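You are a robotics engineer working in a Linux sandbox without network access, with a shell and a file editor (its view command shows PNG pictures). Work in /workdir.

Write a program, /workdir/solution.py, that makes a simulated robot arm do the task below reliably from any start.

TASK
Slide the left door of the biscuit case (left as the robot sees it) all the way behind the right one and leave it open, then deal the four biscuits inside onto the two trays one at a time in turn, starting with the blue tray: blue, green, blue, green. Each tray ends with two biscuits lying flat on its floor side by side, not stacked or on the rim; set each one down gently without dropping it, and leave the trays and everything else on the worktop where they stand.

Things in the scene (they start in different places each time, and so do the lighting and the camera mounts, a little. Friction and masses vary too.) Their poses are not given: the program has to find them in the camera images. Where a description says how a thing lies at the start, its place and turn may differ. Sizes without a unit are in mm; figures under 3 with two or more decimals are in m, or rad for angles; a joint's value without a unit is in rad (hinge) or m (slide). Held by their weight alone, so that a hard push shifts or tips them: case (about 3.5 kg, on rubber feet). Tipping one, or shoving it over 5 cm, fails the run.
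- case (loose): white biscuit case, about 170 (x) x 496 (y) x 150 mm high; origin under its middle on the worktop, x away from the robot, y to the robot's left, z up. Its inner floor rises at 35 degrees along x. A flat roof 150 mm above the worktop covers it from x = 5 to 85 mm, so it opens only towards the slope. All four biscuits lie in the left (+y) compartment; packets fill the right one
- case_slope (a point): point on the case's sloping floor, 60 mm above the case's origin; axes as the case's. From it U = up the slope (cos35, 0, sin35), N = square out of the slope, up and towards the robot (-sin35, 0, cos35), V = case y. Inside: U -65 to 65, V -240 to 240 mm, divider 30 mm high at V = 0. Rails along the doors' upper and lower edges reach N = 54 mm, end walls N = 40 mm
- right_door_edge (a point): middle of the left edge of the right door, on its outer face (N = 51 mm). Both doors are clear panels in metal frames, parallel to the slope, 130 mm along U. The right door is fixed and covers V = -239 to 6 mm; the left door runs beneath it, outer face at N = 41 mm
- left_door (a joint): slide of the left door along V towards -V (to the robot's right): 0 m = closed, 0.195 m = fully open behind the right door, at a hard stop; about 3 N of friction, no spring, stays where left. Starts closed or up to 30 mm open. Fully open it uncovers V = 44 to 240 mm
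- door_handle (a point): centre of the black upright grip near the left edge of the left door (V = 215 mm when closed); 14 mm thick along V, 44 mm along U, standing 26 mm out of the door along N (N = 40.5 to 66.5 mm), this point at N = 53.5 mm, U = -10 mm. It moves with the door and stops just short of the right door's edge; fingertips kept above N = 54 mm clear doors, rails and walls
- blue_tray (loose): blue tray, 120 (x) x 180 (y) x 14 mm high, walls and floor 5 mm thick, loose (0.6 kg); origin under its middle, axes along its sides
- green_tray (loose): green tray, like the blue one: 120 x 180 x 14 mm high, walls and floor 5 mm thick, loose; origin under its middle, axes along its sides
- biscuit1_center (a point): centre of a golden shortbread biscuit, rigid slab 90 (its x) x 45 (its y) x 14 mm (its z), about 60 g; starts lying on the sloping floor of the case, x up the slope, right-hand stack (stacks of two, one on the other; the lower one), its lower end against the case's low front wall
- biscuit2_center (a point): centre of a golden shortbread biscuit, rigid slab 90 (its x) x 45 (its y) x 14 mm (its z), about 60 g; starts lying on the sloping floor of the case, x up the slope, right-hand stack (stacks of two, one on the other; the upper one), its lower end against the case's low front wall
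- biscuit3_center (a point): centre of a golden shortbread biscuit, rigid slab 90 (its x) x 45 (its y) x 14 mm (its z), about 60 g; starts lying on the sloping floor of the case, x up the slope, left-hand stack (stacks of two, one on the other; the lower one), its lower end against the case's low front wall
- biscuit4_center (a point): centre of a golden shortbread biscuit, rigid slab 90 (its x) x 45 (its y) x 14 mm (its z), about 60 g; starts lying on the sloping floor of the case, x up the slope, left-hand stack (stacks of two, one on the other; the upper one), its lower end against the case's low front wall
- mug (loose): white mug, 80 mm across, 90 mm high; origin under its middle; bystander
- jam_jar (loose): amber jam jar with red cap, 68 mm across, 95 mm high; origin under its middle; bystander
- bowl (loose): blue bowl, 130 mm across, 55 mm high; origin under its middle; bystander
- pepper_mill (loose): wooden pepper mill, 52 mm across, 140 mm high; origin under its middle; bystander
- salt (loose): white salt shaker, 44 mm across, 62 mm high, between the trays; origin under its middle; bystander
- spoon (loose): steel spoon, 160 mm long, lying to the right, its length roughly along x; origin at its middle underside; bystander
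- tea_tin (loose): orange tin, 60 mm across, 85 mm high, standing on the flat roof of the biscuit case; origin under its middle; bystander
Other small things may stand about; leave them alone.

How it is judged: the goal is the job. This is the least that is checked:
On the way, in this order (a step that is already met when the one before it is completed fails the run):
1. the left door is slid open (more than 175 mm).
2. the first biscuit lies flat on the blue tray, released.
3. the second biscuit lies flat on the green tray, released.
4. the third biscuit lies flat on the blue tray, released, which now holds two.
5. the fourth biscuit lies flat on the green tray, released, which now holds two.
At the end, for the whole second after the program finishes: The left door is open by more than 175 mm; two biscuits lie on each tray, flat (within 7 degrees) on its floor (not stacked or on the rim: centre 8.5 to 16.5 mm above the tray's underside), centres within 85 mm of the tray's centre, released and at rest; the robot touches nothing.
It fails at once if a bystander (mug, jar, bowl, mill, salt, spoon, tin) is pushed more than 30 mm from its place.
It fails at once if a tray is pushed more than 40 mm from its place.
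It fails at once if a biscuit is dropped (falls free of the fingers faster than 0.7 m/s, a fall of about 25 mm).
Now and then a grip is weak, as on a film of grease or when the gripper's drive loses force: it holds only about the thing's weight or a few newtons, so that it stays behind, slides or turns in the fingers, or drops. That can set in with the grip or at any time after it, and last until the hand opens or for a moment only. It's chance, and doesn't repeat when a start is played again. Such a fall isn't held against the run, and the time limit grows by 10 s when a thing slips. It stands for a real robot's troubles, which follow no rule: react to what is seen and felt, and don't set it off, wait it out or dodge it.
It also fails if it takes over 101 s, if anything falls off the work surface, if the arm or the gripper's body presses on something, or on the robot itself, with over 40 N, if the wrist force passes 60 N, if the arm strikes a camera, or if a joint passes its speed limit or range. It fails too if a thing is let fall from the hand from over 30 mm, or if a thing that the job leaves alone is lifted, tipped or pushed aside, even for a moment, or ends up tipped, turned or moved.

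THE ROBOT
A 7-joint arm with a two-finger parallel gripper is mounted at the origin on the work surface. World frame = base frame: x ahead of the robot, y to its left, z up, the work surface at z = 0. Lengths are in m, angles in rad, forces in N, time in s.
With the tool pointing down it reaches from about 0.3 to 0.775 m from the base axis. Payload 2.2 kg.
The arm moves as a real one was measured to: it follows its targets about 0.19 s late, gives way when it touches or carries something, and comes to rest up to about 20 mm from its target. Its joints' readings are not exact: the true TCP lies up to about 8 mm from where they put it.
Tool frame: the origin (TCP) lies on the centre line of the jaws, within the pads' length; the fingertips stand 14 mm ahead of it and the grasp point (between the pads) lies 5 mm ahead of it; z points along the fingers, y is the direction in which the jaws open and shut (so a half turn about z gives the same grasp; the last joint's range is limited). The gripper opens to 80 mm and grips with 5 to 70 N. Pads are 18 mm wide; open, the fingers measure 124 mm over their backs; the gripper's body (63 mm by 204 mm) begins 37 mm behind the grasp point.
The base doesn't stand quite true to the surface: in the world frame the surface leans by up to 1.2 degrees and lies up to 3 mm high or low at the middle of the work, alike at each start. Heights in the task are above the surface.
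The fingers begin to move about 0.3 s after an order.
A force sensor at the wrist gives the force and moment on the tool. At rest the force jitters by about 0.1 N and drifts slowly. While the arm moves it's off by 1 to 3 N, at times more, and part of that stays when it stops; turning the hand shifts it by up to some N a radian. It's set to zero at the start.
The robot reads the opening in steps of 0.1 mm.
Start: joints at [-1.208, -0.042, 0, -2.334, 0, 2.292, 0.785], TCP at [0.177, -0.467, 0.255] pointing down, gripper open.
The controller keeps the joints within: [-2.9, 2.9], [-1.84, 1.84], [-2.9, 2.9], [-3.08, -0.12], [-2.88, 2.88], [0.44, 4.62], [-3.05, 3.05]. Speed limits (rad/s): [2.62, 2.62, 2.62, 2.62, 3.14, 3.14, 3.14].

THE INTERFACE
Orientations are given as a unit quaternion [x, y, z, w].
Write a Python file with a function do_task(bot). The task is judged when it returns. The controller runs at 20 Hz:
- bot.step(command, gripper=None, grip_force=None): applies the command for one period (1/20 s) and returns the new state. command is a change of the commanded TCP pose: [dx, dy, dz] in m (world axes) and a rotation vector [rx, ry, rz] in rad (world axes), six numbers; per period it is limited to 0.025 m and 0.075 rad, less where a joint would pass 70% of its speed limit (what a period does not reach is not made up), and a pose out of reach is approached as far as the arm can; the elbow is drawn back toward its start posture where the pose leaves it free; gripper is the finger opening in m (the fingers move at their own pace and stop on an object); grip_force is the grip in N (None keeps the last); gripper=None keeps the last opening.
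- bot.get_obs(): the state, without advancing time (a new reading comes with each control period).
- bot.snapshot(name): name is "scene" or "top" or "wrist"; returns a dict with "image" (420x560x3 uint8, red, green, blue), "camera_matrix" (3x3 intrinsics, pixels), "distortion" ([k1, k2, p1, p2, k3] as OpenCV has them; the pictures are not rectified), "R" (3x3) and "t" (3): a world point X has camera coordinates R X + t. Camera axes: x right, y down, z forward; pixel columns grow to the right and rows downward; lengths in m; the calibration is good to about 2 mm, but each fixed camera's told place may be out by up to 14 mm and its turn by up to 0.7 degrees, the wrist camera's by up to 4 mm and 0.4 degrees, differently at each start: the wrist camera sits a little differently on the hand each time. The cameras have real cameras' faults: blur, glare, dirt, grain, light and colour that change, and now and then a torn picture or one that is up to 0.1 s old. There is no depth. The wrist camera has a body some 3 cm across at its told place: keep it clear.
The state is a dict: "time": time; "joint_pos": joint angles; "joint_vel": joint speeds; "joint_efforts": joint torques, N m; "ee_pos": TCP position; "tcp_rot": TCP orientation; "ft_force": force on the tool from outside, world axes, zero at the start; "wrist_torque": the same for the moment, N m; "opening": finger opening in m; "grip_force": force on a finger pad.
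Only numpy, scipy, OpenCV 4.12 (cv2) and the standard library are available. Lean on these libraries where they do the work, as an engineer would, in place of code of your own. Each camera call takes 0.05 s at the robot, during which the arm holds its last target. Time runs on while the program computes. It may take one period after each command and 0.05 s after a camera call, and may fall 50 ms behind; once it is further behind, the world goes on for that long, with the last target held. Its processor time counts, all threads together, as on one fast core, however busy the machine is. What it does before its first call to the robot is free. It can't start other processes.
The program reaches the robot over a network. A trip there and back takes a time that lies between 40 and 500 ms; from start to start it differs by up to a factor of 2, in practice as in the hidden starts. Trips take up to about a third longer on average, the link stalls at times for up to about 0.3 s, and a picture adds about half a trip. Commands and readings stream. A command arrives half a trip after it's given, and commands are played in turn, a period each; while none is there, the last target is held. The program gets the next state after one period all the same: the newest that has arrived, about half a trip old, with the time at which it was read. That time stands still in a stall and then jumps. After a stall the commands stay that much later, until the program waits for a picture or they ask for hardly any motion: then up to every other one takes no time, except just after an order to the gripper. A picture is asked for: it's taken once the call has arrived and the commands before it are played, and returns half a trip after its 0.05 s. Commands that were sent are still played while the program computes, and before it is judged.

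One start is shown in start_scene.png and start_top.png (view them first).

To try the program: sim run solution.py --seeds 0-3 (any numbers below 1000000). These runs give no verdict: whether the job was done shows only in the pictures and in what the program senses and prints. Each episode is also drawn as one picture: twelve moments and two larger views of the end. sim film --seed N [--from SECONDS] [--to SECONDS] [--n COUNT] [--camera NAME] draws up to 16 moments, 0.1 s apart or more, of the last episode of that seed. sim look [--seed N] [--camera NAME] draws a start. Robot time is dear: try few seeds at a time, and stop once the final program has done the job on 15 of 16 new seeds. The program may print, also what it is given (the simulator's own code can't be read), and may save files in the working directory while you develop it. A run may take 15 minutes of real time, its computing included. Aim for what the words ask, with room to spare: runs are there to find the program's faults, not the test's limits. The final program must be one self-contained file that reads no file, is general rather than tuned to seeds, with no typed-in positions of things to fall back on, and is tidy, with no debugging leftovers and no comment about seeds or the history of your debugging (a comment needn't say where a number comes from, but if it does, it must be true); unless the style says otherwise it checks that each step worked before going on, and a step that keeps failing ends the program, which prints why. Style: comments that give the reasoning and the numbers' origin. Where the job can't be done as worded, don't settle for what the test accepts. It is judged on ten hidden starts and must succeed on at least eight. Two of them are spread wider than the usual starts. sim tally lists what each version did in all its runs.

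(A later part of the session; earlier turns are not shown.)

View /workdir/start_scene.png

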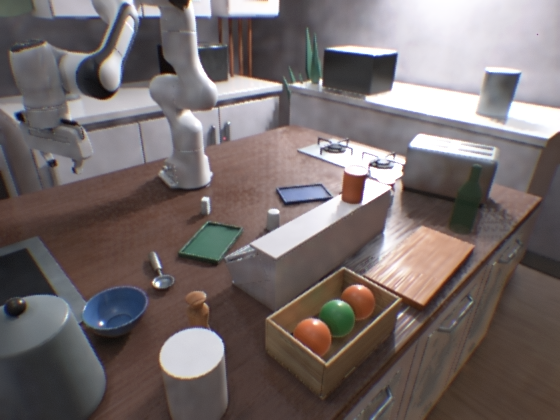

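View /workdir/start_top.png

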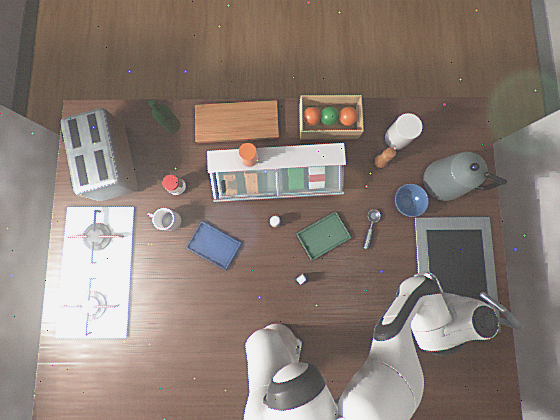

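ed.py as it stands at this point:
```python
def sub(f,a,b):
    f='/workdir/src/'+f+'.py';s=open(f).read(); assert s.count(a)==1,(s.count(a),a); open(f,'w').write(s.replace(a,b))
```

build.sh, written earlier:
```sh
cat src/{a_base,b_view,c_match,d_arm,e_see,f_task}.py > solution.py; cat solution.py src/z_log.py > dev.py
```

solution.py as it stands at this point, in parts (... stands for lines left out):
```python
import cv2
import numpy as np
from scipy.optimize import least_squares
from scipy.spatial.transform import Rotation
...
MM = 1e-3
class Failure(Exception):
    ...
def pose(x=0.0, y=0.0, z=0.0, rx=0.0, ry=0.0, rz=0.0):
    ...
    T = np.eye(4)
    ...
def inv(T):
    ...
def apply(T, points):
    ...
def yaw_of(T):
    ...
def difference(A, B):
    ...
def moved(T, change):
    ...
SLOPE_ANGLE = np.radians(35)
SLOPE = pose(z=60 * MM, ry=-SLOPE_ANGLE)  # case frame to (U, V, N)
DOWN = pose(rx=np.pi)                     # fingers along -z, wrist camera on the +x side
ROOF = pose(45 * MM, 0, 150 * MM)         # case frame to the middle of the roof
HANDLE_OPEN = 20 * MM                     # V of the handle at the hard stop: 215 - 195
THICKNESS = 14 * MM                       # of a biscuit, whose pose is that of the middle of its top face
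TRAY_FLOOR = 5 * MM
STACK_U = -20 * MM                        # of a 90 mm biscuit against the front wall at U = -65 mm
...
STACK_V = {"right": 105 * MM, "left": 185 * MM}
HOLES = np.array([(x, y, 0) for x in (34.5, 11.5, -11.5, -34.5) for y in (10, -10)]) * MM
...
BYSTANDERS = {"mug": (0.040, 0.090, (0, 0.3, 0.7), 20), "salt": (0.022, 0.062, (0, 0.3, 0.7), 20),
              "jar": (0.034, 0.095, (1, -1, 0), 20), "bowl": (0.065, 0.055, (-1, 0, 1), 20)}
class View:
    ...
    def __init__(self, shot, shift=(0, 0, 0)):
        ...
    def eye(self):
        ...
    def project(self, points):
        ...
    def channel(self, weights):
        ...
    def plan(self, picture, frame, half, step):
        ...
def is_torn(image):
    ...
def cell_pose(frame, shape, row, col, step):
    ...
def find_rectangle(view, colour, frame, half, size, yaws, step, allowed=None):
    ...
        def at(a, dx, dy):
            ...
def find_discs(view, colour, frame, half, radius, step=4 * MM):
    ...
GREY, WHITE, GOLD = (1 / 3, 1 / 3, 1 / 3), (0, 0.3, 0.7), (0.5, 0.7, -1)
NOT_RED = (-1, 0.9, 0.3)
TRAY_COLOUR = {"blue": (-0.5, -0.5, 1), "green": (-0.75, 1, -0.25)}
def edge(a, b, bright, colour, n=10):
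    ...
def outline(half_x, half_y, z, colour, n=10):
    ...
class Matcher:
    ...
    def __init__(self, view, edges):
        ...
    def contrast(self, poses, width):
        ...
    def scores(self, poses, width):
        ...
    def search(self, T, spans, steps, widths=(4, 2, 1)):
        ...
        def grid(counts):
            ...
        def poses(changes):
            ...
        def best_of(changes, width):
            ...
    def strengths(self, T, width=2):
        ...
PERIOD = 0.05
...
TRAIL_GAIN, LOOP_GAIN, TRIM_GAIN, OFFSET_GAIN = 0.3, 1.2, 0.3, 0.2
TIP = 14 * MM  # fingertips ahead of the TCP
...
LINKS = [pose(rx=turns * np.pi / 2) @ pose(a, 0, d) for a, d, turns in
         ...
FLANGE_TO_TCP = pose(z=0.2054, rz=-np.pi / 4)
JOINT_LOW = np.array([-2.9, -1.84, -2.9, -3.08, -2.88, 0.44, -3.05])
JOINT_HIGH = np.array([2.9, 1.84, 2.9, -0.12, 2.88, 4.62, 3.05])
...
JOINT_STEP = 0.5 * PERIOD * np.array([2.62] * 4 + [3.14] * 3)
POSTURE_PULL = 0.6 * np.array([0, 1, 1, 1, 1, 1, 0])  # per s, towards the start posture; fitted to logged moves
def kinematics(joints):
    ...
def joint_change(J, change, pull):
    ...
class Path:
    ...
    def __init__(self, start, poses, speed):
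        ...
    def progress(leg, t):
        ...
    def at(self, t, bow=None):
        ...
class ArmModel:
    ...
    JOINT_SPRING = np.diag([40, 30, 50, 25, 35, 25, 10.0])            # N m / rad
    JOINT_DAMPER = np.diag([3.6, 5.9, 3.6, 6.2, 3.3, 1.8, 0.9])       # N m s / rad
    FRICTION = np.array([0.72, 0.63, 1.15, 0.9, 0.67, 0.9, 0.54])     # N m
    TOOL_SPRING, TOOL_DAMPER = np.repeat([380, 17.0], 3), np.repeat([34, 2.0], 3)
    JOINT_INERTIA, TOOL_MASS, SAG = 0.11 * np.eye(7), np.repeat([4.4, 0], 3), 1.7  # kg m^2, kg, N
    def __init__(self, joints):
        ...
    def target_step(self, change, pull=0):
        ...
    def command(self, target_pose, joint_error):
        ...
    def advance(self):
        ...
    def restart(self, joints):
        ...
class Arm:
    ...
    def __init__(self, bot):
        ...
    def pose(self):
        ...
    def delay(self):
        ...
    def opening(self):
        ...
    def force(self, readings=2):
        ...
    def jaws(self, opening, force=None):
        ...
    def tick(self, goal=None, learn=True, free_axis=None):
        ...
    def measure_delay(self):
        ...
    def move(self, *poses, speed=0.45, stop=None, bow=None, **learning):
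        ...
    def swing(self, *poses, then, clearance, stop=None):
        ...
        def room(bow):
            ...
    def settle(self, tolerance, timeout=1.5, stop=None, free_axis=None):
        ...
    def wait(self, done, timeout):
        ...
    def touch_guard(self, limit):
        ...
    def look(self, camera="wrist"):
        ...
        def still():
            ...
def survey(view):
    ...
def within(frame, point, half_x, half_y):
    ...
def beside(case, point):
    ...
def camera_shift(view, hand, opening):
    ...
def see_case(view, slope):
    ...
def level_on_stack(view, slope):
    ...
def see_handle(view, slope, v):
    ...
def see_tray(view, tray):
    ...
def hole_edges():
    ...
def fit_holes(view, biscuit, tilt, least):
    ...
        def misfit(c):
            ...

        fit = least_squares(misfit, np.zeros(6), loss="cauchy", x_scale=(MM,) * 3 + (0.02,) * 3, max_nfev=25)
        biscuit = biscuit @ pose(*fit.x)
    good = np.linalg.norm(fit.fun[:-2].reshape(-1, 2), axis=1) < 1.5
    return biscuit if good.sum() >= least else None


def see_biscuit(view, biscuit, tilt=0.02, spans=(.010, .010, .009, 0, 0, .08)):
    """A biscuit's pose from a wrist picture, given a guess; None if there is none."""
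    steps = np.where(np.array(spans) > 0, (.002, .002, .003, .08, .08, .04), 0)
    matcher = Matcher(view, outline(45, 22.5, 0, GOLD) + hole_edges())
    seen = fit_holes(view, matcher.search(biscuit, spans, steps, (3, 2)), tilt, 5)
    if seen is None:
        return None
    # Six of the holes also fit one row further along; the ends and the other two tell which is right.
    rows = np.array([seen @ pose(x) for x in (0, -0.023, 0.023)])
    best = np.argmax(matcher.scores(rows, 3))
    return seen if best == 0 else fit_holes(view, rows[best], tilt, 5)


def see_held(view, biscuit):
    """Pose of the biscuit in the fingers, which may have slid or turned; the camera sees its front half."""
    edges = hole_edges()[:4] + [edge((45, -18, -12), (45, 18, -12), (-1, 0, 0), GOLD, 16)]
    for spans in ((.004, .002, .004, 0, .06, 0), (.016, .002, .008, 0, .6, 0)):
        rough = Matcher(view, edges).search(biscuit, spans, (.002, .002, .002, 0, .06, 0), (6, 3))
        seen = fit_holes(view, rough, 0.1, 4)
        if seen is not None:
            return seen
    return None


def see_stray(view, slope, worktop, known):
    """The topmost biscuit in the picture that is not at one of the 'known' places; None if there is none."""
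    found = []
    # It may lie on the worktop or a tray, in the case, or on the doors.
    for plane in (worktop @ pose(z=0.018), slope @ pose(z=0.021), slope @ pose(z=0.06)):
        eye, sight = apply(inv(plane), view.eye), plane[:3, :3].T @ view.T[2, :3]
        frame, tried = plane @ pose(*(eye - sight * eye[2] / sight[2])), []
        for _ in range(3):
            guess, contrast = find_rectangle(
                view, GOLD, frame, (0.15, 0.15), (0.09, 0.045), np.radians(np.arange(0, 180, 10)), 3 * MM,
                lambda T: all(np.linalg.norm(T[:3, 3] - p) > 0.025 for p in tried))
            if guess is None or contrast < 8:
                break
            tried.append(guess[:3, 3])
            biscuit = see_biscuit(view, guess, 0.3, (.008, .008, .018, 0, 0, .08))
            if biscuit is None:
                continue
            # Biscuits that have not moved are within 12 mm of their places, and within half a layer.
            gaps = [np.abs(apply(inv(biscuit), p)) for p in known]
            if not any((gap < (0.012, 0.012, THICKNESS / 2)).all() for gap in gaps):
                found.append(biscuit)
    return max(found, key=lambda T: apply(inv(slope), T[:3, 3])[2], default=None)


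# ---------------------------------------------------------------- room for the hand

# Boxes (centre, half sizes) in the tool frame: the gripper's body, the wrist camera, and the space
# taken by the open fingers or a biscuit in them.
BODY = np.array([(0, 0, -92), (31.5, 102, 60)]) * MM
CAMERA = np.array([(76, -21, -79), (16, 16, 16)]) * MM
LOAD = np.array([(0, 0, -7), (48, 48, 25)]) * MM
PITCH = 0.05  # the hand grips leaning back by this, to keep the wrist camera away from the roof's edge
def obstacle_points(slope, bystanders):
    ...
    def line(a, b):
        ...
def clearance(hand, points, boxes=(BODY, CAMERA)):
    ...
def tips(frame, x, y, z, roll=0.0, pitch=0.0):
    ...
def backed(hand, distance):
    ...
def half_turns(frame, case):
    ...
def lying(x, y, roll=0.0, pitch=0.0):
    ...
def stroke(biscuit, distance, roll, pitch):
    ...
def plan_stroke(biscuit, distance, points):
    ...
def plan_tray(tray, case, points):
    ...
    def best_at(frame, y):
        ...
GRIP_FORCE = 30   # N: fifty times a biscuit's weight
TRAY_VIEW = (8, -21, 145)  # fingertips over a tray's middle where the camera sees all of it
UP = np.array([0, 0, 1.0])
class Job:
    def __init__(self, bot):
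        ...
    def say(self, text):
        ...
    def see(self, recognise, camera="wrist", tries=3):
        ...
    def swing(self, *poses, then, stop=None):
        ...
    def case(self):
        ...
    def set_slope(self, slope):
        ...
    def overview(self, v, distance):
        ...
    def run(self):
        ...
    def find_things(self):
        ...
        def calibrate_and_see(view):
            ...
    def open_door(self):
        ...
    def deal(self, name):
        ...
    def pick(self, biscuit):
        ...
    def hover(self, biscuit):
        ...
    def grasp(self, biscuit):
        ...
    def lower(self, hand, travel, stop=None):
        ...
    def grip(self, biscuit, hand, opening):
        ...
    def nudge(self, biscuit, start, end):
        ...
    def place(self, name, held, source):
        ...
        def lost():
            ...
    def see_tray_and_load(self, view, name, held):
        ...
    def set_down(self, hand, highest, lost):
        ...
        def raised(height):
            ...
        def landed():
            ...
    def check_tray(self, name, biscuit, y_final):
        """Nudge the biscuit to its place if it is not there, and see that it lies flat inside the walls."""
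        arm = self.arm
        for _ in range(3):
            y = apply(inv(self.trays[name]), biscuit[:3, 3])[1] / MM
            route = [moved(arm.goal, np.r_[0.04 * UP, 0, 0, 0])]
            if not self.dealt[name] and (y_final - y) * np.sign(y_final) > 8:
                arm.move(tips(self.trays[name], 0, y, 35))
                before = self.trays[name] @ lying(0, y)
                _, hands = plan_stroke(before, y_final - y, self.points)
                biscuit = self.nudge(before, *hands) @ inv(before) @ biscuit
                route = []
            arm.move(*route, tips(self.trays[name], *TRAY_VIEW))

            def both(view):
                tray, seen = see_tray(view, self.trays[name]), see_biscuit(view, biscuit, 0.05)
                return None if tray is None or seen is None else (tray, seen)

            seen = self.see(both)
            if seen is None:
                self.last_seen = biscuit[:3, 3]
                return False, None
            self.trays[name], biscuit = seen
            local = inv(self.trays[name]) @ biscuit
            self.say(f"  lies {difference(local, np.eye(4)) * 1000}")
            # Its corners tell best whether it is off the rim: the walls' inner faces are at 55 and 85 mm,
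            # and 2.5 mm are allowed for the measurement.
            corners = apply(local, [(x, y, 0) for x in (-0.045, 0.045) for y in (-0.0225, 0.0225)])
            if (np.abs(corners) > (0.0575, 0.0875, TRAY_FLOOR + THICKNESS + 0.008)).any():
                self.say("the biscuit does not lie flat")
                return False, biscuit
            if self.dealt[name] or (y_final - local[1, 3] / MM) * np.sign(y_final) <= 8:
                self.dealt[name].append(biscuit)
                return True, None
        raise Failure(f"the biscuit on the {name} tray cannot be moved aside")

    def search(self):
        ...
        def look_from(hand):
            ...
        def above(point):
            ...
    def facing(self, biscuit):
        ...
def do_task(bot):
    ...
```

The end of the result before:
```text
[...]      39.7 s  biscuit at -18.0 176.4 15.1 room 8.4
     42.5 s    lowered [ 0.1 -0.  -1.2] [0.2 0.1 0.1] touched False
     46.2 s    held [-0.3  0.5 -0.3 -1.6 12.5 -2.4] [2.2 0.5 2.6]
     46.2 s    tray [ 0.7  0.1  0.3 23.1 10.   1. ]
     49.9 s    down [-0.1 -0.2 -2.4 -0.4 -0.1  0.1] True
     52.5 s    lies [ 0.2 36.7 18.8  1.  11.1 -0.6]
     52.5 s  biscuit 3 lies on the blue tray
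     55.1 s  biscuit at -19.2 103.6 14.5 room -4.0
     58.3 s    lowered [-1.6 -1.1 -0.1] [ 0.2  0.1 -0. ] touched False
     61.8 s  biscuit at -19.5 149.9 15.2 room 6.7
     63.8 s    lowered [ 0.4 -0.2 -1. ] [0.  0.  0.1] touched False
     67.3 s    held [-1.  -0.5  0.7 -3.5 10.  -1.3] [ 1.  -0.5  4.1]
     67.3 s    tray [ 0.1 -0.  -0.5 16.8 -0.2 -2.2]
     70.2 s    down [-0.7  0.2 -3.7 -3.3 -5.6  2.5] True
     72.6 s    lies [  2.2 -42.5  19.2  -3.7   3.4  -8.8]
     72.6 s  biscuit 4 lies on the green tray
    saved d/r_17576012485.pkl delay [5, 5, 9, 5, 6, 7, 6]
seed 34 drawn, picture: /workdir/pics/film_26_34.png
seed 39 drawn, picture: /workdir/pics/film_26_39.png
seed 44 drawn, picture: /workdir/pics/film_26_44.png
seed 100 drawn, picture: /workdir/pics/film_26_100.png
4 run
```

```bash
cd /workdir && cat > e5.py <<'E'
from ed import sub
sub('f_task','''            if self.dealt[name] or (y_final - local[1, 3] / MM) * np.sign(y_final) <= 8:
                self.dealt[name].append(biscuit)
                return True, None
''','''            miss = local[1, 3] / MM - y_final
            if self.dealt[name] or miss * np.sign(y_final) >= -8:
                self.dealt[name].append(biscuit)
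                # The joints' errors will shift the next one alike, and the middle of the room that is
                # left for it has shifted half as far.
                down, y_next = self.slots[name][1]
                self.slots[name][1] = pose(y=-np.clip(miss, -6, 6) / 2 * MM) @ down, y_next
                return True, None
''')
E
python3 e5.py; cat > src/z_drop.py <<'E'

# development only: lets go of one biscuit on purpose, to exercise the search for it
_place=Job.place; _tick=Arm.tick; _S={'n':0,'at':None,'k':0}
def _p(self,name,held,source):
    _S['n']+=1
    if _S['n']==1:
        r=np.random.default_rng(int(abs(self.trays['blue'][1,3])*1e6)); _S['at']=int(r.integers(18,44)); _S['k']=0; print('DROP at',_S['at'])
    return _place(self,name,held,source)
def _t(self,*a,**k):
    if _S['at'] is not None:
        _S['k']+=1
        if _S['k']==_S['at']-6: self.jaws(0.052)
        if _S['k']==_S['at']: self.jaws(0.030); _S['at']=None
    return _tick(self,*a,**k)
Job.place=_p; Arm.tick=_t
E
bash build.sh; cat dev.py src/z_drop.py > drop.py; sim run drop.py --seeds 200-203 | grep -v "lowered\|  tray\|  held\|  down"
```

```text
seed 200: ran (40.61 s, 4.51 s of it while the program computed)
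  peaks (forces smoothed over 0.04 s; joint_speed as a share of its limit): {'wrist_N': 12.15, 'joint_speed': 0.52}
  printed:
      3.9 s    shift [ 0.  -2.1  0.8] corr [11.8 13.  13.1 -7.2 -0.1 10.2] {'blue': [(array([ 0., 36., 19.,  0.,  0.,  0.]), 36), (array([  0., -36.,  19.,   0.,   0.,   0.]), -36)], 'green': [(array([ 0., 36., 19.,  0.,  0.,  0.]), 36), (array([  0., -36.,  19.,   0.,   0.,   0.]), -36)]}
     10.8 s  the door is open: handle at V = 20 mm
     11.9 s  biscuit at -20.3 100.7 27.4 room 3.6
    DROP at 33
     17.8 s  the biscuit slipped from the fingers
     38.8 s  stopped: the biscuit that got away is nowhere to be seen
    saved d/r_17684515976.pkl delay [5, 4, 7, 4, 8, 5, 5]
seed 201: ran (75.53 s, 2.6 s of it while the program computed)
  peaks (forces smoothed over 0.04 s; joint_speed as a share of its limit): {'wrist_N': 15.46, 'joint_speed': 0.51}
  printed:
      3.2 s    shift [ 0.3 -0.7  1.3] corr [ 7.8 -8.4 12.8 -5.  -0.3  7.2] {'blue': [(array([ 0., 36., 19.,  0.,  0.,  0.]), 36), (array([  0., -36.,  19.,   0.,   0.,   0.]), -36)], 'green': [(array([ 0., 36., 19.,  0.,  0.,  0.]), 36), (array([  0., -36.,  19.,   0.,   0.,   0.]), -36)]}
     10.2 s  the door is open: handle at V = 21 mm
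     11.5 s  biscuit at -19.9 105.8 28.0 room 5.8
    DROP at 32
     16.3 s  the biscuit slipped from the fingers
     18.0 s  found at [448.7 155.3  31.2] [-0.3 -6.9 -5.3]
     20.0 s  biscuit at -180.2 288.0 80.5 room 57.3
     29.8 s    lies [ 2.2 33.8 18.9 -9.6  8.9 -8.1]
     29.8 s  biscuit 1 lies on the blue tray
     31.7 s  biscuit at -18.9 183.0 28.9 room 11.8
     41.9 s    lies [ 1.2 33.7 19.2 -3.9  0.9 -6.7]
     41.9 s  biscuit 2 lies on the green tray
     44.5 s  biscuit at -18.6 181.4 15.0 room 8.1
     54.6 s    lies [  4.  -34.3  18.9   3.   11.1  -6. ]
     54.6 s  biscuit 3 lies on the blue tray
     56.6 s  biscuit at -19.9 103.1 14.1 room -4.0
     62.6 s  biscuit at -19.2 146.7 14.6 room 7.0
     74.0 s    lies [  2.3 -36.8  19.1  -1.6   3.    0.9]
     74.0 s  biscuit 4 lies on the green tray
    saved d/r_17717604013.pkl delay [5, 4, 4, 4, 4, 4]
seed 202: ran (97.16 s, 4.12 s of it while the program computed)
  peaks (forces smoothed over 0.04 s; joint_speed as a share of its limit): {'wrist_N': 13.42, 'joint_speed': 0.55}
  printed:
      3.9 s    shift [-1.4  1.8  2. ] corr [-0.4  5.3 12.3 -7.1  0.7 10.2] {'blue': [(array([ 0., 36., 19.,  0.,  0.,  0.]), 36), (array([  0., -36.,  19.,   0.,   0.,   0.]), -36)], 'green': [(array([ 0., 10., 19.,  0.,  0.,  0.]), -31), (array([ 0., 37., 19.,  0.,  0.,  0.]), 37)]}
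     10.7 s  the door is open: handle at V = 21 mm
     12.2 s  biscuit at -20.0 105.6 28.0 room 5.0
    DROP at 20
     17.4 s  the biscuit slipped from the fingers
     30.1 s  found at [468.6 221.7  23. ] [ 0.2 -1.5 -1.1]
     32.0 s  biscuit at -183.4 145.8 70.1 room 27.4
     41.9 s    lies [  3.1  34.6  18.7   7.  -15.5   1.1]
     41.9 s  biscuit 1 lies on the blue tray
     44.3 s  biscuit at -19.5 184.3 29.2 room 10.8
     61.0 s    lies [ -0.3 -37.5  18.7  -1.2 -14.8   0.2]
     61.0 s  biscuit 2 lies on the green tray
     64.2 s  biscuit at -17.2 178.3 15.2 room 8.2
     75.6 s    lies [  4.  -36.1  18.7   2.2 -17.2   1.4]
     75.6 s  biscuit 3 lies on the blue tray
     77.7 s  biscuit at -19.2 101.4 14.1 room -4.2
     84.0 s  biscuit at -19.2 148.5 14.6 room 6.7
     95.6 s    lies [ -1.1  34.5  19.1   4.9 -18.9   4.3]
     95.6 s  biscuit 4 lies on the green tray
    saved d/r_17738803447.pkl delay [5, 4, 5, 7, 4, 5, 6, 7, 8]
seed 203: ran (98.82 s, 4.74 s of it while the program computed)
  peaks (forces smoothed over 0.04 s; joint_speed as a share of its limit): {'wrist_N': 11.83, 'joint_speed': 0.53}
  printed:
      4.0 s    shift [ 1.2 -0.6  4.1] corr [  8.6 -17.1  11.6  -2.9   0.1   4.1] {'blue': [(array([  0., -10.,  19.,   0.,   0.,   0.]), 31), (array([  0., -37.,  19.,   0.,   0.,   0.]), -37)], 'green': [(array([ 0., 36., 19.,  0.,  0.,  0.]), 36), (array([  0., -36.,  19.,   0.,   0.,   0.]), -36)]}
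     10.5 s  the door is open: handle at V = 20 mm
     11.7 s  biscuit at -20.2 104.3 28.0 room 4.7
    DROP at 24
     16.6 s  the biscuit slipped from the fingers
     22.1 s  found at [631.7 185.3  80. ] [-2.9  1.4 -2.7]
     24.5 s  no biscuit where one was expected
     28.8 s  found at [470.8 286.6  21.5] [  0.8  -1.7 -12.1]
     31.0 s  biscuit at -182.2 202.7 69.9 room 5.5
     45.5 s    lies [  1.9  37.   19.5  -7.    5.4 -10.5]
     45.5 s  biscuit 1 lies on the blue tray
     47.7 s  biscuit at -20.5 179.6 28.8 room 7.8
     60.3 s    lies [ 3.8 35.8 19.2 -3.9 -3.4 -5.9]
     60.3 s  biscuit 2 lies on the green tray
     63.6 s  biscuit at -20.3 185.6 14.6 room 7.5
     76.7 s    lies [  1.3 -32.7  19.   -1.1   7.7 -11. ]
     76.7 s  biscuit 3 lies on the blue tray
     79.3 s  biscuit at -21.5 104.4 13.9 room -4.6
     85.6 s  biscuit at -20.0 150.7 14.6 room 7.2
     97.3 s    lies [  4.5 -35.3  19.1  -4.2   1.1  -9.1]
     97.3 s  biscuit 4 lies on the green tray
    saved d/r_17742872159.pkl delay [5, 4, 6, 5, 5, 3]
seed 200 drawn, picture: /workdir/pics/film_30_200.png
seed 201 drawn, picture: /workdir/pics/film_30_201.png
seed 202 drawn, picture: /workdir/pics/film_30_202.png
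seed 203 drawn, picture: /workdir/pics/film_30_203.png
4 run
```

View /workdir/pics/film_30_200.png

```bash
cd /workdir && cat > t_sn.py <<'E'
import pickle,cv2,numpy as np,sys
tiles=[]
for a in sys.argv[1:]:
    f,r=a.split(':'); lo,hi=map(int,r.split('-')); S=pickle.load(open(f,'rb'))['snaps']
    for k in range(lo,min(hi,len(S))):
        o=np.ascontiguousarray(S[k][1]['image'][...,::-1]); cv2.putText(o,f"{f[-9:-4]} {k} {S[k][2]['time']:.1f}",(5,20),0,.7,(255,255,0),2); tiles.append(cv2.resize(o,(400,300)))
while len(tiles)%5: tiles.append(tiles[0]*0)
cv2.imwrite('m.png',np.vstack([np.hstack(tiles[k:k+5]) for k in range(0,len(tiles),5)]))
E
python3 t_sn.py d/r_17684515976.pkl:4-16 d/r_17738803447.pkl:4-13 d/r_17742872159.pkl:4-13
```

View /workdir/m.png

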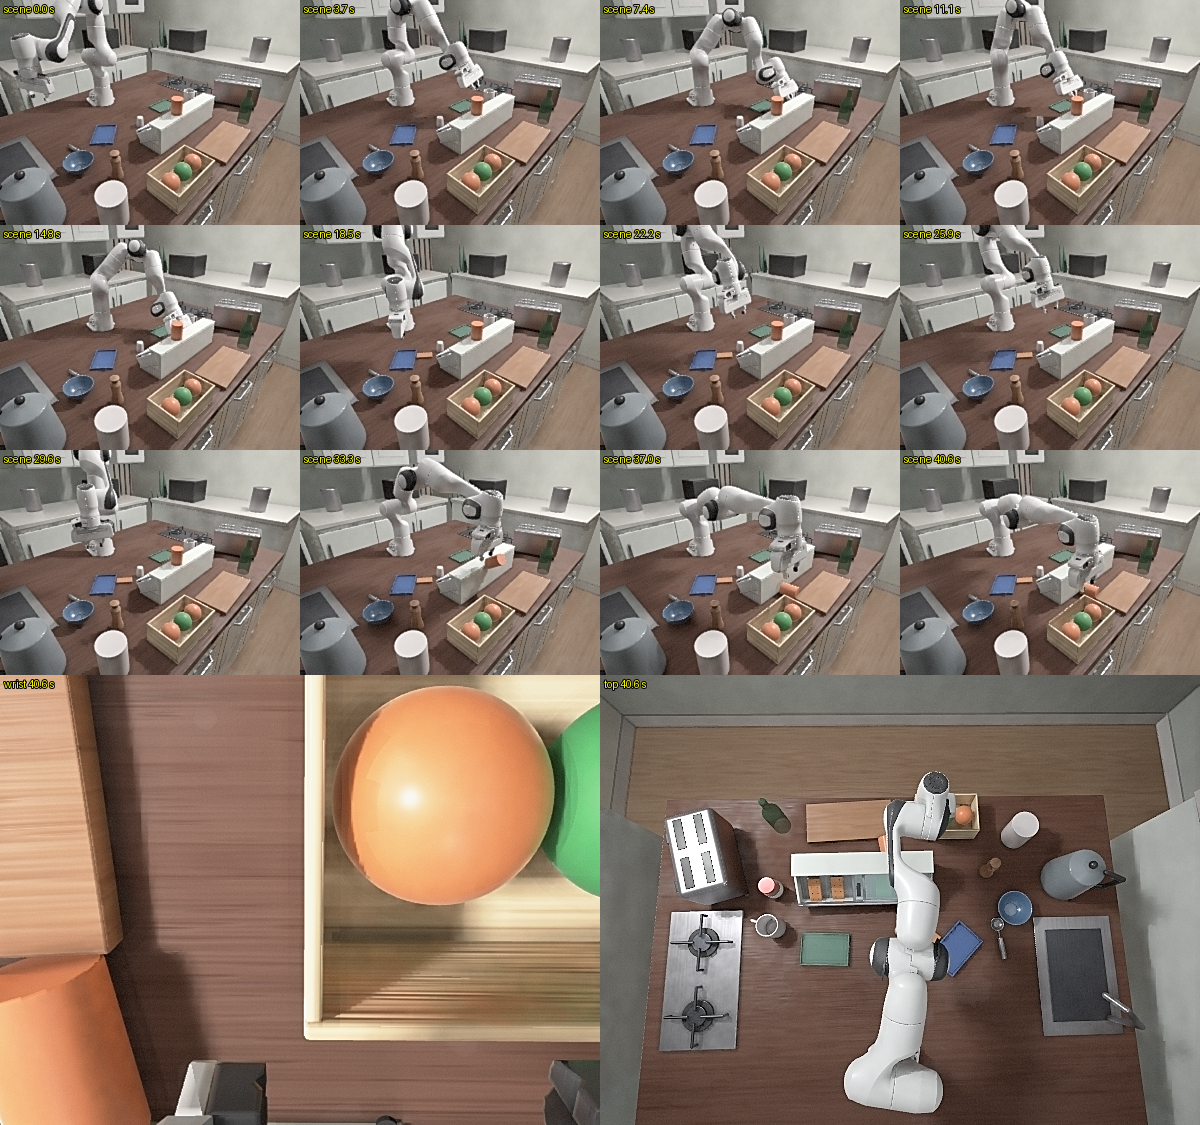

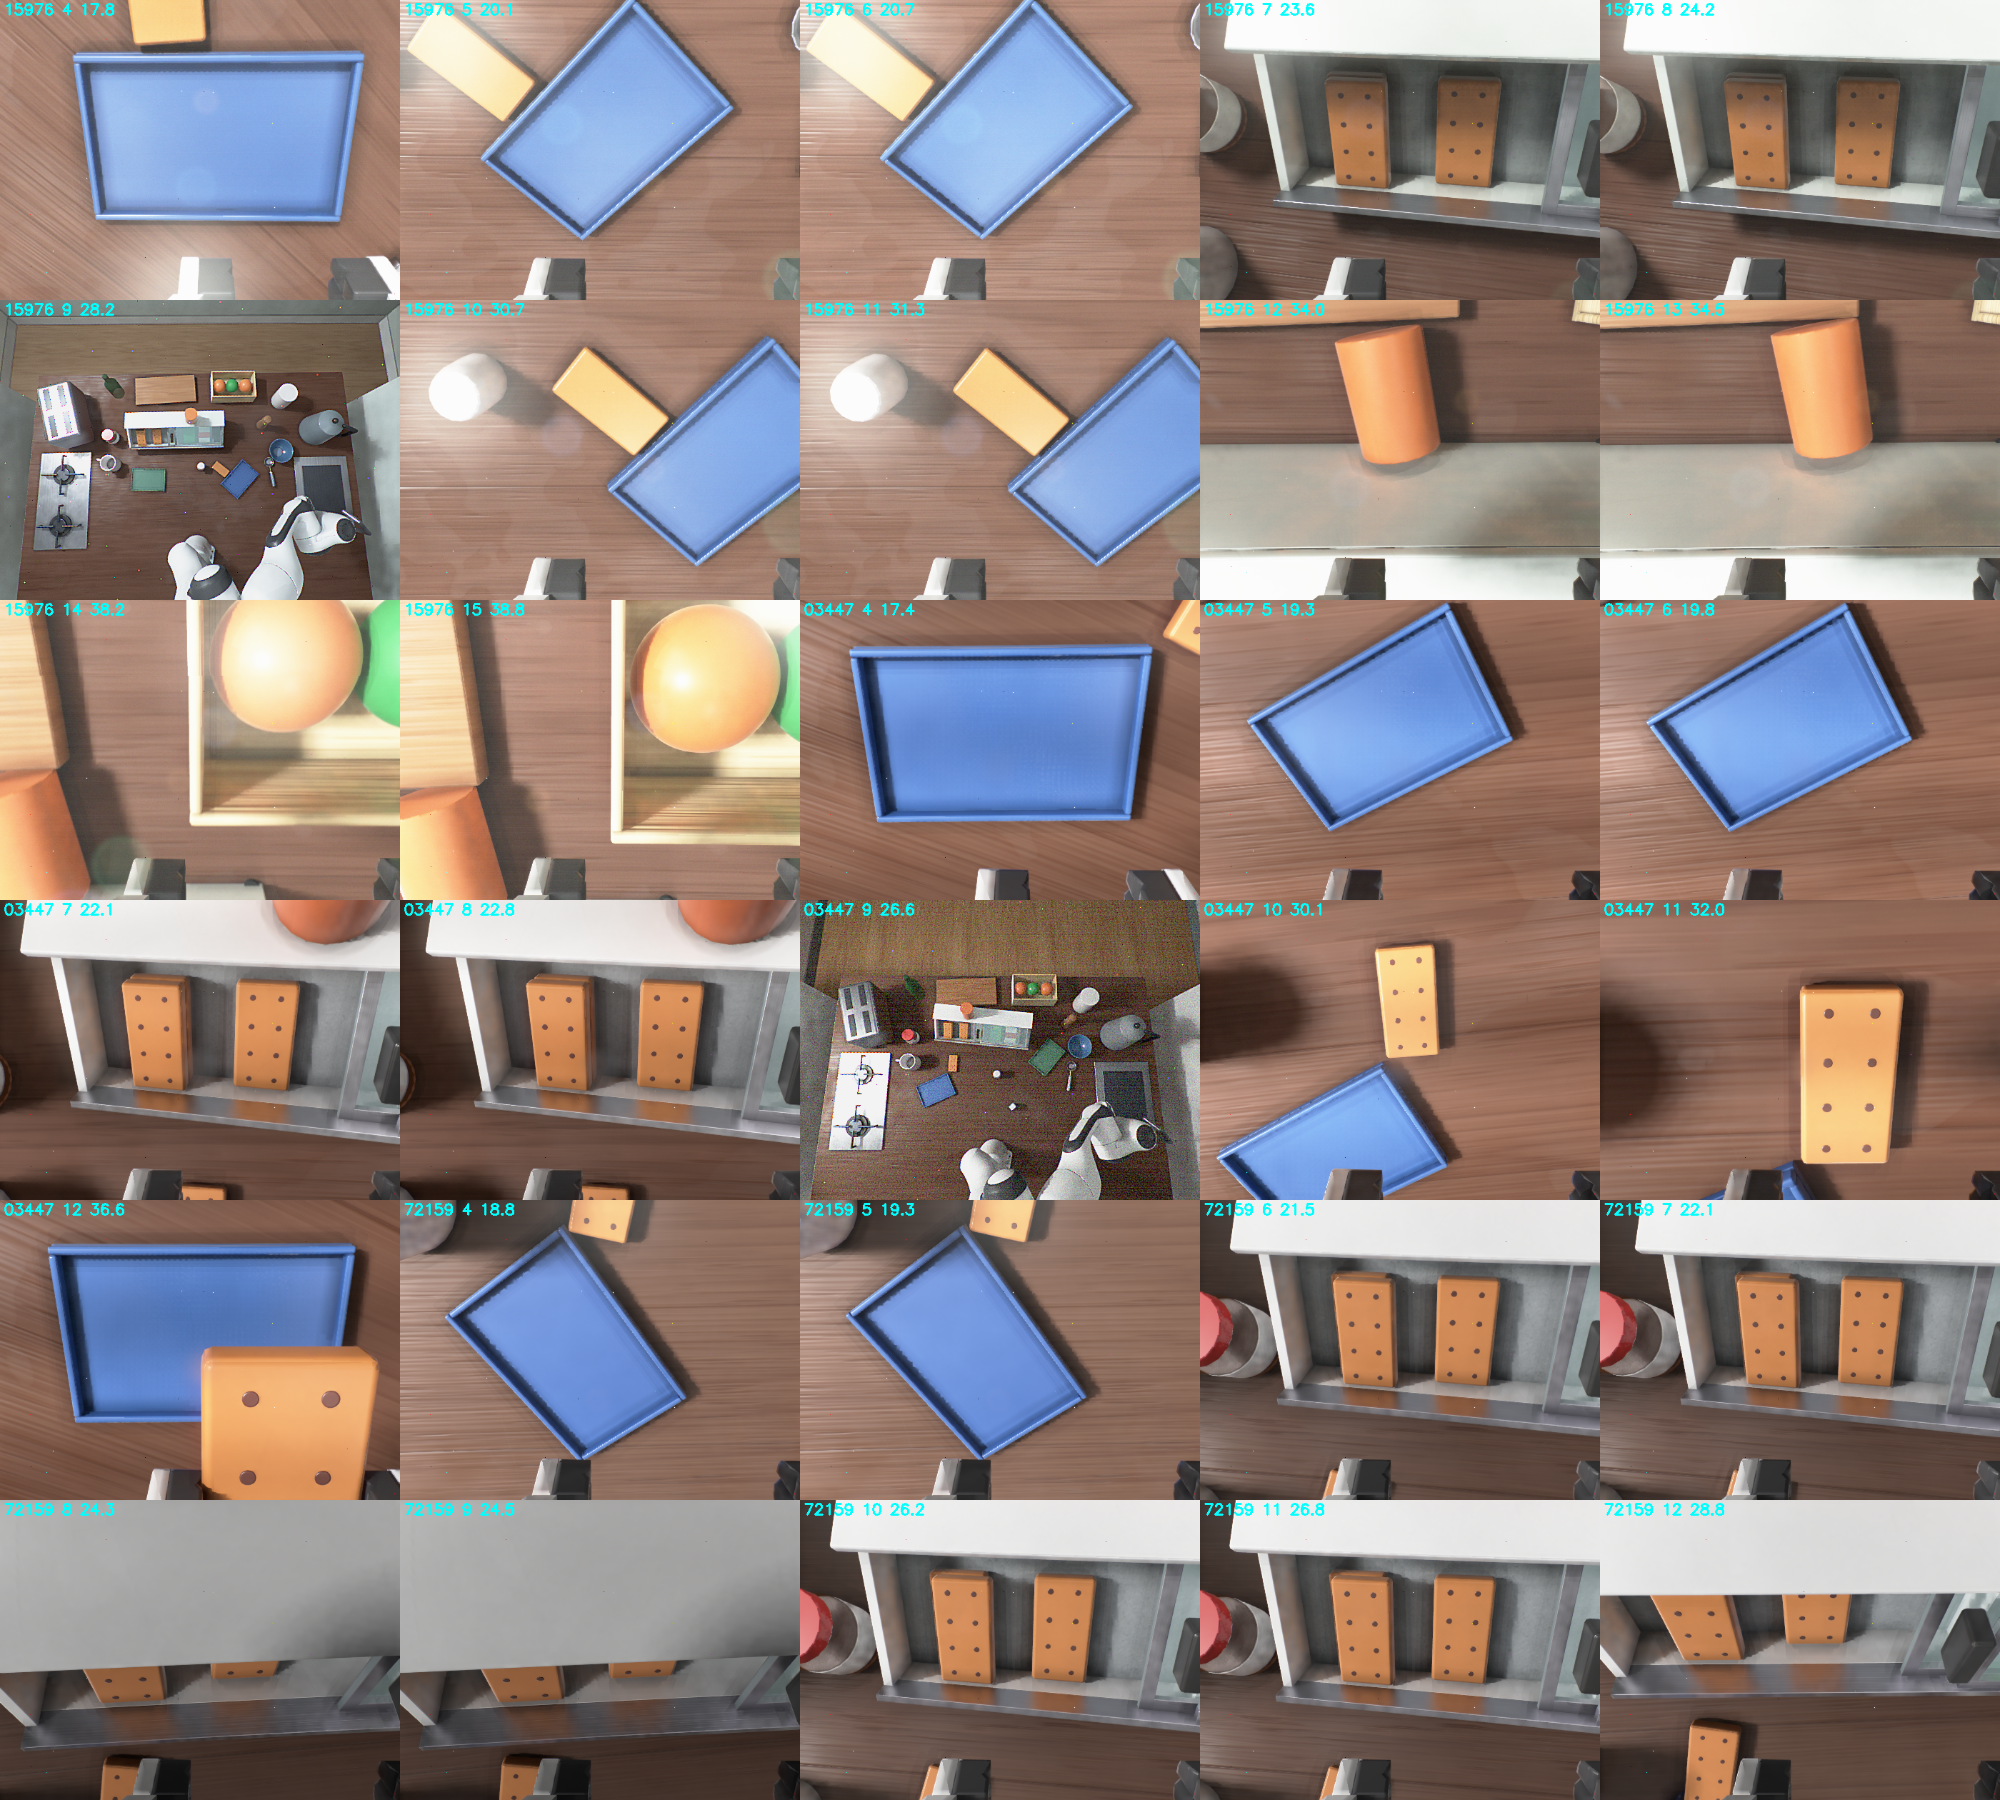

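```bash
cd /workdir && cat > e6.py <<'E'
from ed import sub
s=open('src/e_see.py').read()
a=s.index('def see_stray(')
s=s[:a]+'''def see_stray(view, slope, worktop, known):
    """The topmost biscuit in the picture that is not at one of the 'known' places; None if there is none."""
    found, case = [], slope @ inv(SLOPE)
    # It may lie on the worktop or a tray, in the case, or on the doors.
    for plane, outside in ((worktop @ pose(z=0.018), True), (slope @ pose(z=0.021), False), (slope @ pose(z=0.06), False)):
        eye, sight = apply(inv(plane), view.eye), plane[:3, :3].T @ view.T[2, :3]
        frame, tried = plane @ pose(*(eye - sight * eye[2] / sight[2])), []

        def fits(T):
            return beside(case, T[:3, 3]) == outside and abs(apply(inv(plane), T[:3, 3])[2]) < 0.025

        for _ in range(3):
            guess, contrast = find_rectangle(
                view, GOLD, frame, (0.18, 0.18), (0.09, 0.045), np.radians(np.arange(0, 180, 10)), 3 * MM,
                lambda T: fits(T) and all(np.linalg.norm(T[:3, 3] - p) > 0.025 for p in tried))
            if contrast < 8:
                break
            tried.append(guess[:3, 3])
            biscuit = see_either_side(view, guess, 0.15, (.008, .008, .018, 0, 0, .08))
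            if biscuit is None or not fits(biscuit):
                continue
            # Biscuits that have not moved are within 12 mm of their places, and within half a layer.
            gaps = [np.abs(apply(inv(biscuit), p)) for p in known]
            if not any((gap < (0.012, 0.012, THICKNESS / 2)).all() for gap in gaps):
                found.append(biscuit)
    return max(found, key=lambda T: apply(inv(slope), T[:3, 3])[2], default=None)
'''
a=s.index('def see_held(')
s=s[:a]+'''def see_underside(view, biscuit, spans):
    """Pose of a biscuit that has fallen on its face, from its outline; None if there is no such one."""
    # Where the camera sees a side face, the outline is that face's lower edge. The edges are rounded.
    x, y, _ = apply(inv(biscuit), view.eye) / MM
    edges = []
    for s in (1, -1):
        zx, zy = (-12 if s * x > 45 else -2), (-12 if s * y > 22.5 else -2)
        edges += [edge((45 * s, -18, zx), (45 * s, 18, zx), (-s, 0, 0), GOLD),
                  edge((-40, 22.5 * s, zy), (40, 22.5 * s, zy), (0, -s, 0), GOLD)]
    matcher = Matcher(view, edges)
    seen = matcher.search(biscuit, spans, (.002, .002, .003, 0, 0, .04), (3, 2, 1))
    face = view.plan(view.channel((0.5, 0.5, 0)), seen, (0.04, 0.018), 0.5 * MM)
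    spots = cv2.morphologyEx(cv2.GaussianBlur(face, (0, 0), 1.5), cv2.MORPH_BLACKHAT, np.ones((15, 15)))
    global DBG; DBG = (matcher.strengths(seen, 3), spots.max())
    return seen if matcher.strengths(seen, 3).min() > 10 and spots.max() < 20 else None


def see_either_side(view, biscuit, tilt=0.02, spans=BISCUIT_SPANS):
    seen = see_biscuit(view, biscuit, tilt, spans)
    return see_underside(view, biscuit, spans) if seen is None else seen


'''+s[a:]
s=s.replace("def see_biscuit(view, biscuit, tilt=0.02, spans=(.010, .010, .009, 0, 0, .08)):","BISCUIT_SPANS = (.010, .010, .009, 0, 0, .08)  # how far a biscuit may be from where it is expected\n\n\ndef see_biscuit(view, biscuit, tilt=0.02, spans=BISCUIT_SPANS):")
open('src/e_see.py','w').write(s)
E
python3 e6.py; bash build.sh; cat > t_us.py <<'E'
import pickle,glob,cv2,numpy as np,sys,os
exec(open('solution.py').read())
np.set_printoptions(precision=1,suppress=True,linewidth=200)
for f in ['d/r_17684515976.pkl','d/r_17738803447.pkl','d/r_17742872159.pkl','d/r_17717604013.pkl','d/r_17570200045.pkl']:
    for k,(n,sh,o,shift,_) in enumerate(pickle.load(open(f,'rb'))['snaps']):
        if n=='top':
            v=View(sh); r=survey(v) if k==0 else r; case=r[0]
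            T,c=find_rectangle(v,GOLD,pose(.42,0,.014),(.25,.5),(.09,.045),np.radians(np.arange(0,180,12)),.004,lambda T:beside(case,T[:3,3])); print(f,k,'top',T[:3,3]*1000,round(c)); continue
        v=View(sh,shift)
        if v.T[2,2]>-0.85: continue
        plane=pose(z=0.024); eye=apply(inv(plane),v.eye); s=v.T[2,:3]; fr=plane@pose(*(eye-s*eye[2]/s[2]))
        g,c=find_rectangle(v,GOLD,fr,(.15,.15),(.09,.045),np.radians(np.arange(0,180,10)),.003,lambda T:beside(case,T[:3,3]))
        if c<8: continue
        sp=(.008,.008,.018,0,0,.08); h=see_biscuit(v,g,.15,sp); u=see_underside(v,g,sp)
        d=DBG
        ms=Matcher.strengths; 
        src=open('solution.py').read()
        print(k,int(eye[2]*1000),round(c),'holes',None if h is None else h[:3,3]*1000,'under',None if u is None else u[:3,3]*1000,d[0],round(d[1]),'' if h is None else apply(inv(h),SEEN[:3,3])*1000)
E
sed -i 's/global DBG; DBG = /global DBG, SEEN; SEEN = seen; DBG = /' solution.py; python3 t_us.py
```

```text
d/r_17684515976.pkl 0 top [721.7   6.6  14. ] 29
1 299 13 holes None under None [20.5 39.5  1.5  1.4] 48 
2 257 14 holes None under None [-0.1  6.2  0.  23.9] 215 
4 230 21 holes None under None [ 0.   0.7  0.6 75.6] 155 
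5 289 37 holes None under [ 414.3 -144.    14.4] [12.1 34.1 73.1 18.4] 2 
6 289 34 holes None under None [ 8.8 25.4 69.7 19. ] 1 
7 335 14 holes None under None [0.2 8.6 0.  0. ] 1 
8 335 14 holes None under None [0.1 1.4 0.  0. ] 1 
d/r_17684515976.pkl 9 top [ 402.4 -151.    14. ] 71
10 292 58 holes None under [ 416.5 -144.    14.6] [58.1 67.1 86.2 69.4] 2 
11 292 60 holes None under [ 416.2 -143.9   13.7] [63.4 70.7 89.6 73. ] 1 
12 287 42 holes None under None [39.3 72.3 65.6  7.3] 18 
13 287 40 holes None under None [40.5 75.8 64.   4. ] 36 
14 238 40 holes None under None [12.1  0.   0.   3.4] 223 
15 242 31 holes None under None [-2.  99.6 30.6  4.6] 42 
d/r_17738803447.pkl 0 top [ 917.  -139.1   14. ] 25
1 298 12 holes None under None [17.2  8.6  0.1  0. ] 2 
2 257 9 holes None under None [13.   0.7 -0.   0. ] 220 
4 229 19 holes None under None [ 0.1 72.2 51.3  0. ] 28 
5 289 24 holes None under None [8.4 1.1 0.  0. ] 126 
6 289 22 holes None under None [11.4  1.2  3.8  0. ] 42 
7 335 12 holes None under None [ 9.8 -0.1  0.  -0. ] 45 
8 335 13 holes None under None [17.8  0.3  0.  -0.3] 43 
d/r_17738803447.pkl 9 top [468. 220.  14.] 73
10 288 56 holes [468.6 221.7  23. ] under None [88.2 65.1 63.3 85.1] 87 [-2.1  0.7 -7.4]
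11 158 60 holes [467.  222.8  22.6] under None [67.6 62.4 55.6 76.2] 95 [-3.6  0.1 -6.2]
12 226 41 holes None under None [126.2 103.8   1.3   0.2] 55 
13 220 138 holes [313.6 343.4  26.9] under None [137.3 156.5 148.4  77.8] 91 [-0.9  1.  -4.2]
14 226 9 holes None under None [2.1 1.  2.6 3.6] 104 
15 221 25 holes None under None [82.  83.9  1.1 -0.2] 55 
16 215 87 holes [ 532.9 -318.5   23.9] under None [82.8 94.6 91.4 87.8] 86 [-0.7 -0.5 -2.9]
17 218 13 holes None under None [36.6  0.6 10.6  0. ] 203 
18 223 127 holes [313.7 343.2  26.9] under None [ 99.5 157.6 139.6  76.3] 96 [-1.5  1.3 -4.7]
19 223 151 holes [344.  279.5  26.7] under None [105.9 152.1 146.9 117.2] 92 [-0.4 -0.2 -3.1]
22 218 26 holes None under None [-0.9  0.2  0.  60.4] 59 
23 215 85 holes [ 477.1 -272.6   22.4] under None [84.2 86.9 87.8 55. ] 86 [-0.7  0.5 -3. ]
24 215 82 holes [ 477.2 -272.5   22.5] under None [83.4 86.4 84.4 51.8] 85 [-0.6  0.4 -2.6]
d/r_17742872159.pkl 0 top [756.3 -14.8  14. ] 26
1 299 14 holes None under None [5.5 0.  3.2 4.3] 69 
2 257 15 holes None under None [36.5 16.9 -0.1  0. ] 1 
4 293 19 holes None under None [ 6.1 51.3 -0.4  0.4] 208 
5 294 19 holes None under None [ 5.1 11.8  1.1  0. ] 213 
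6 339 12 holes None under None [ 0.2 -0.1  0.   0. ] 1 
7 339 12 holes None under None [ 0.   0.5  8.6 -0. ] 88 
8 258 12 holes None under None [13.3  0.   1.3  9.4] 24 
9 259 13 holes None under None [ 0.   1.1  8.4 10.4] 65 
10 343 12 holes None under None [-0.  0.  0.  0.] 1 
11 342 12 holes None under None [-0.  -0.1  0.   0. ] 1 
12 292 39 holes [470.8 286.6  21.5] under None [ 0.  61.6 50.1 78.1] 82 [ 20.8  -4.3 -19.1]
13 161 74 holes [469.1 290.5  24.1] under None [84.6 76.5 66.3 83.5] 94 [ 3.2 -0.2 -6.2]
14 229 33 holes None under None [23.7  0.  80.   1.9] 49 
15 229 33 holes None under None [21.2  0.  78.7  1.6] 61 
16 225 104 holes [356.9 346.9  29.2] under None [ 95.8  80.3  78.  122.3] 88 [ 3.4 -2.  -6.5]
17 229 11 holes None under None [0.8 0.  1.8 0.5] 95 
18 228 23 holes None under None [19.2  0.  56.9  0.6] 50 
19 214 66 holes [ 339.2 -293.6   20.9] under None [81.5 59.7 46.8 78.4] 80 [ 2.4 -1.1 -5.3]
21 227 107 holes [356.9 346.9  28.8] under None [100.6  80.3  82.7 121.7] 85 [ 3.4 -1.8 -6.4]
22 224 114 holes [300.  307.   26.3] under None [105.7 115.4  71.3 138.1] 89 [ 2.4  0.1 -4.2]
25 219 63 holes [ 339.2 -293.6   20.8] under None [82.9 59.4 50.5 79.3] 80 [ 2.5 -1.3 -5.6]
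26 218 68 holes [ 277.1 -328.1   19.4] under None [88.2 82.  54.3 82.8] 85 [ 2.6  0.6 -5.7]
d/r_17717604013.pkl 0 top [ 894.1 -133.    14. ] 24
1 302 11 holes None under None [31.8 39.9 -0.8 -0.1] 13 
2 256 14 holes None under None [23.8 19.9 -0.1 33.6] 1 
4 227 127 holes [447.8 156.9  31. ] under None [138.3 104.2  43.7 143.4] 96 [ 2.4 -0.2 -8.8]
5 292 132 holes [448.7 155.3  31.2] under None [ 68.4 149.4 145.2 124.2] 96 [-1.6 -0.1 -8.6]
6 172 111 holes [446.7 157.9  30.8] under None [ 42.7 141.  135.5  66.4] 93 [-0.3 -0.  -6.1]
7 226 27 holes None under None [ 0.3  0.1 98.9 92.8] 30 
8 222 113 holes [459.2 217.7  27.6] under None [123.3 101.4  95.9 111.5] 98 [ 3.  -1.9 -7.3]
9 223 12 holes None under None [25.8 45.   1.6  0.2] 11 
10 226 26 holes None under None [ 8.3  0.  56.3 -0.8] 16 
11 215 64 holes [ 413.4 -314.8   20.9] under None [80.  71.4 46.2 74.1] 90 [ 3.  -1.3 -6.1]
12 211 13 holes None under None [21.5  0.   1.7  0.8] 12 
13 226 105 holes [459.5 217.4  27.8] under None [124.7 104.7  93.5 116.3] 98 [ 3.2 -1.6 -7.7]
14 222 131 holes [442.8 152.   26.6] under None [135.4 124.2  93.4 132.8] 90 [ 2.5  0.8 -5.7]
17 218 60 holes [ 413.3 -314.9   20.9] under None [82.6 69.7 55.3 72.5] 95 [ 3.  -1.4 -6.2]
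18 215 68 holes [ 367.5 -368.2   20.5] under None [86.8 83.4 55.6 78.2] 89 [ 3.   0.9 -6.2]
d/r_17570200045.pkl 0 top [686.9 274.5  14. ] 27
1 302 12 holes None under None [28.6 26.7  1.1  0.5] 189 
2 251 15 holes None under None [ 0.  16.8 31.8  0. ] 1 
4 225 29 holes None under None [ 73.  117.    0.3   0.2] 35 
5 214 113 holes [ 384.8 -166.5   21.5] under None [105.5 140.1 136.8 101.7] 95 [-3.   1.3 -6.8]
7 222 29 holes None under None [ 0.6  0.  34.3  4.4] 47 
8 219 59 holes [395.1 360.2  29.4] under None [71.3 72.  50.8 69.2] 70 [ 4.2 -1.8 -7.4]
10 221 96 holes [ 384.8 -166.4   21.2] under None [106.5 140.  133.5 101.6] 96 [-2.9  1.2 -6.7]
11 213 123 holes [ 392.6 -238.    21.7] under None [100.5 123.1 139.9  96.9] 92 [-2.4 -0.7 -5.3]
14 223 59 holes [395.  360.4  29.2] under None [70.9 77.3 54.4 71.5] 74 [ 3.8 -1.6 -6.9]
15 223 61 holes [395.  360.3  29.4] under None [69.1 76.9 55.6 72.4] 74 [ 3.9 -1.8 -7. ]
16 219 68 holes [353.6 301.   26.6] under None [88.4 63.2 51.  63.2] 85 [ 3.2  1.1 -5.9]
```

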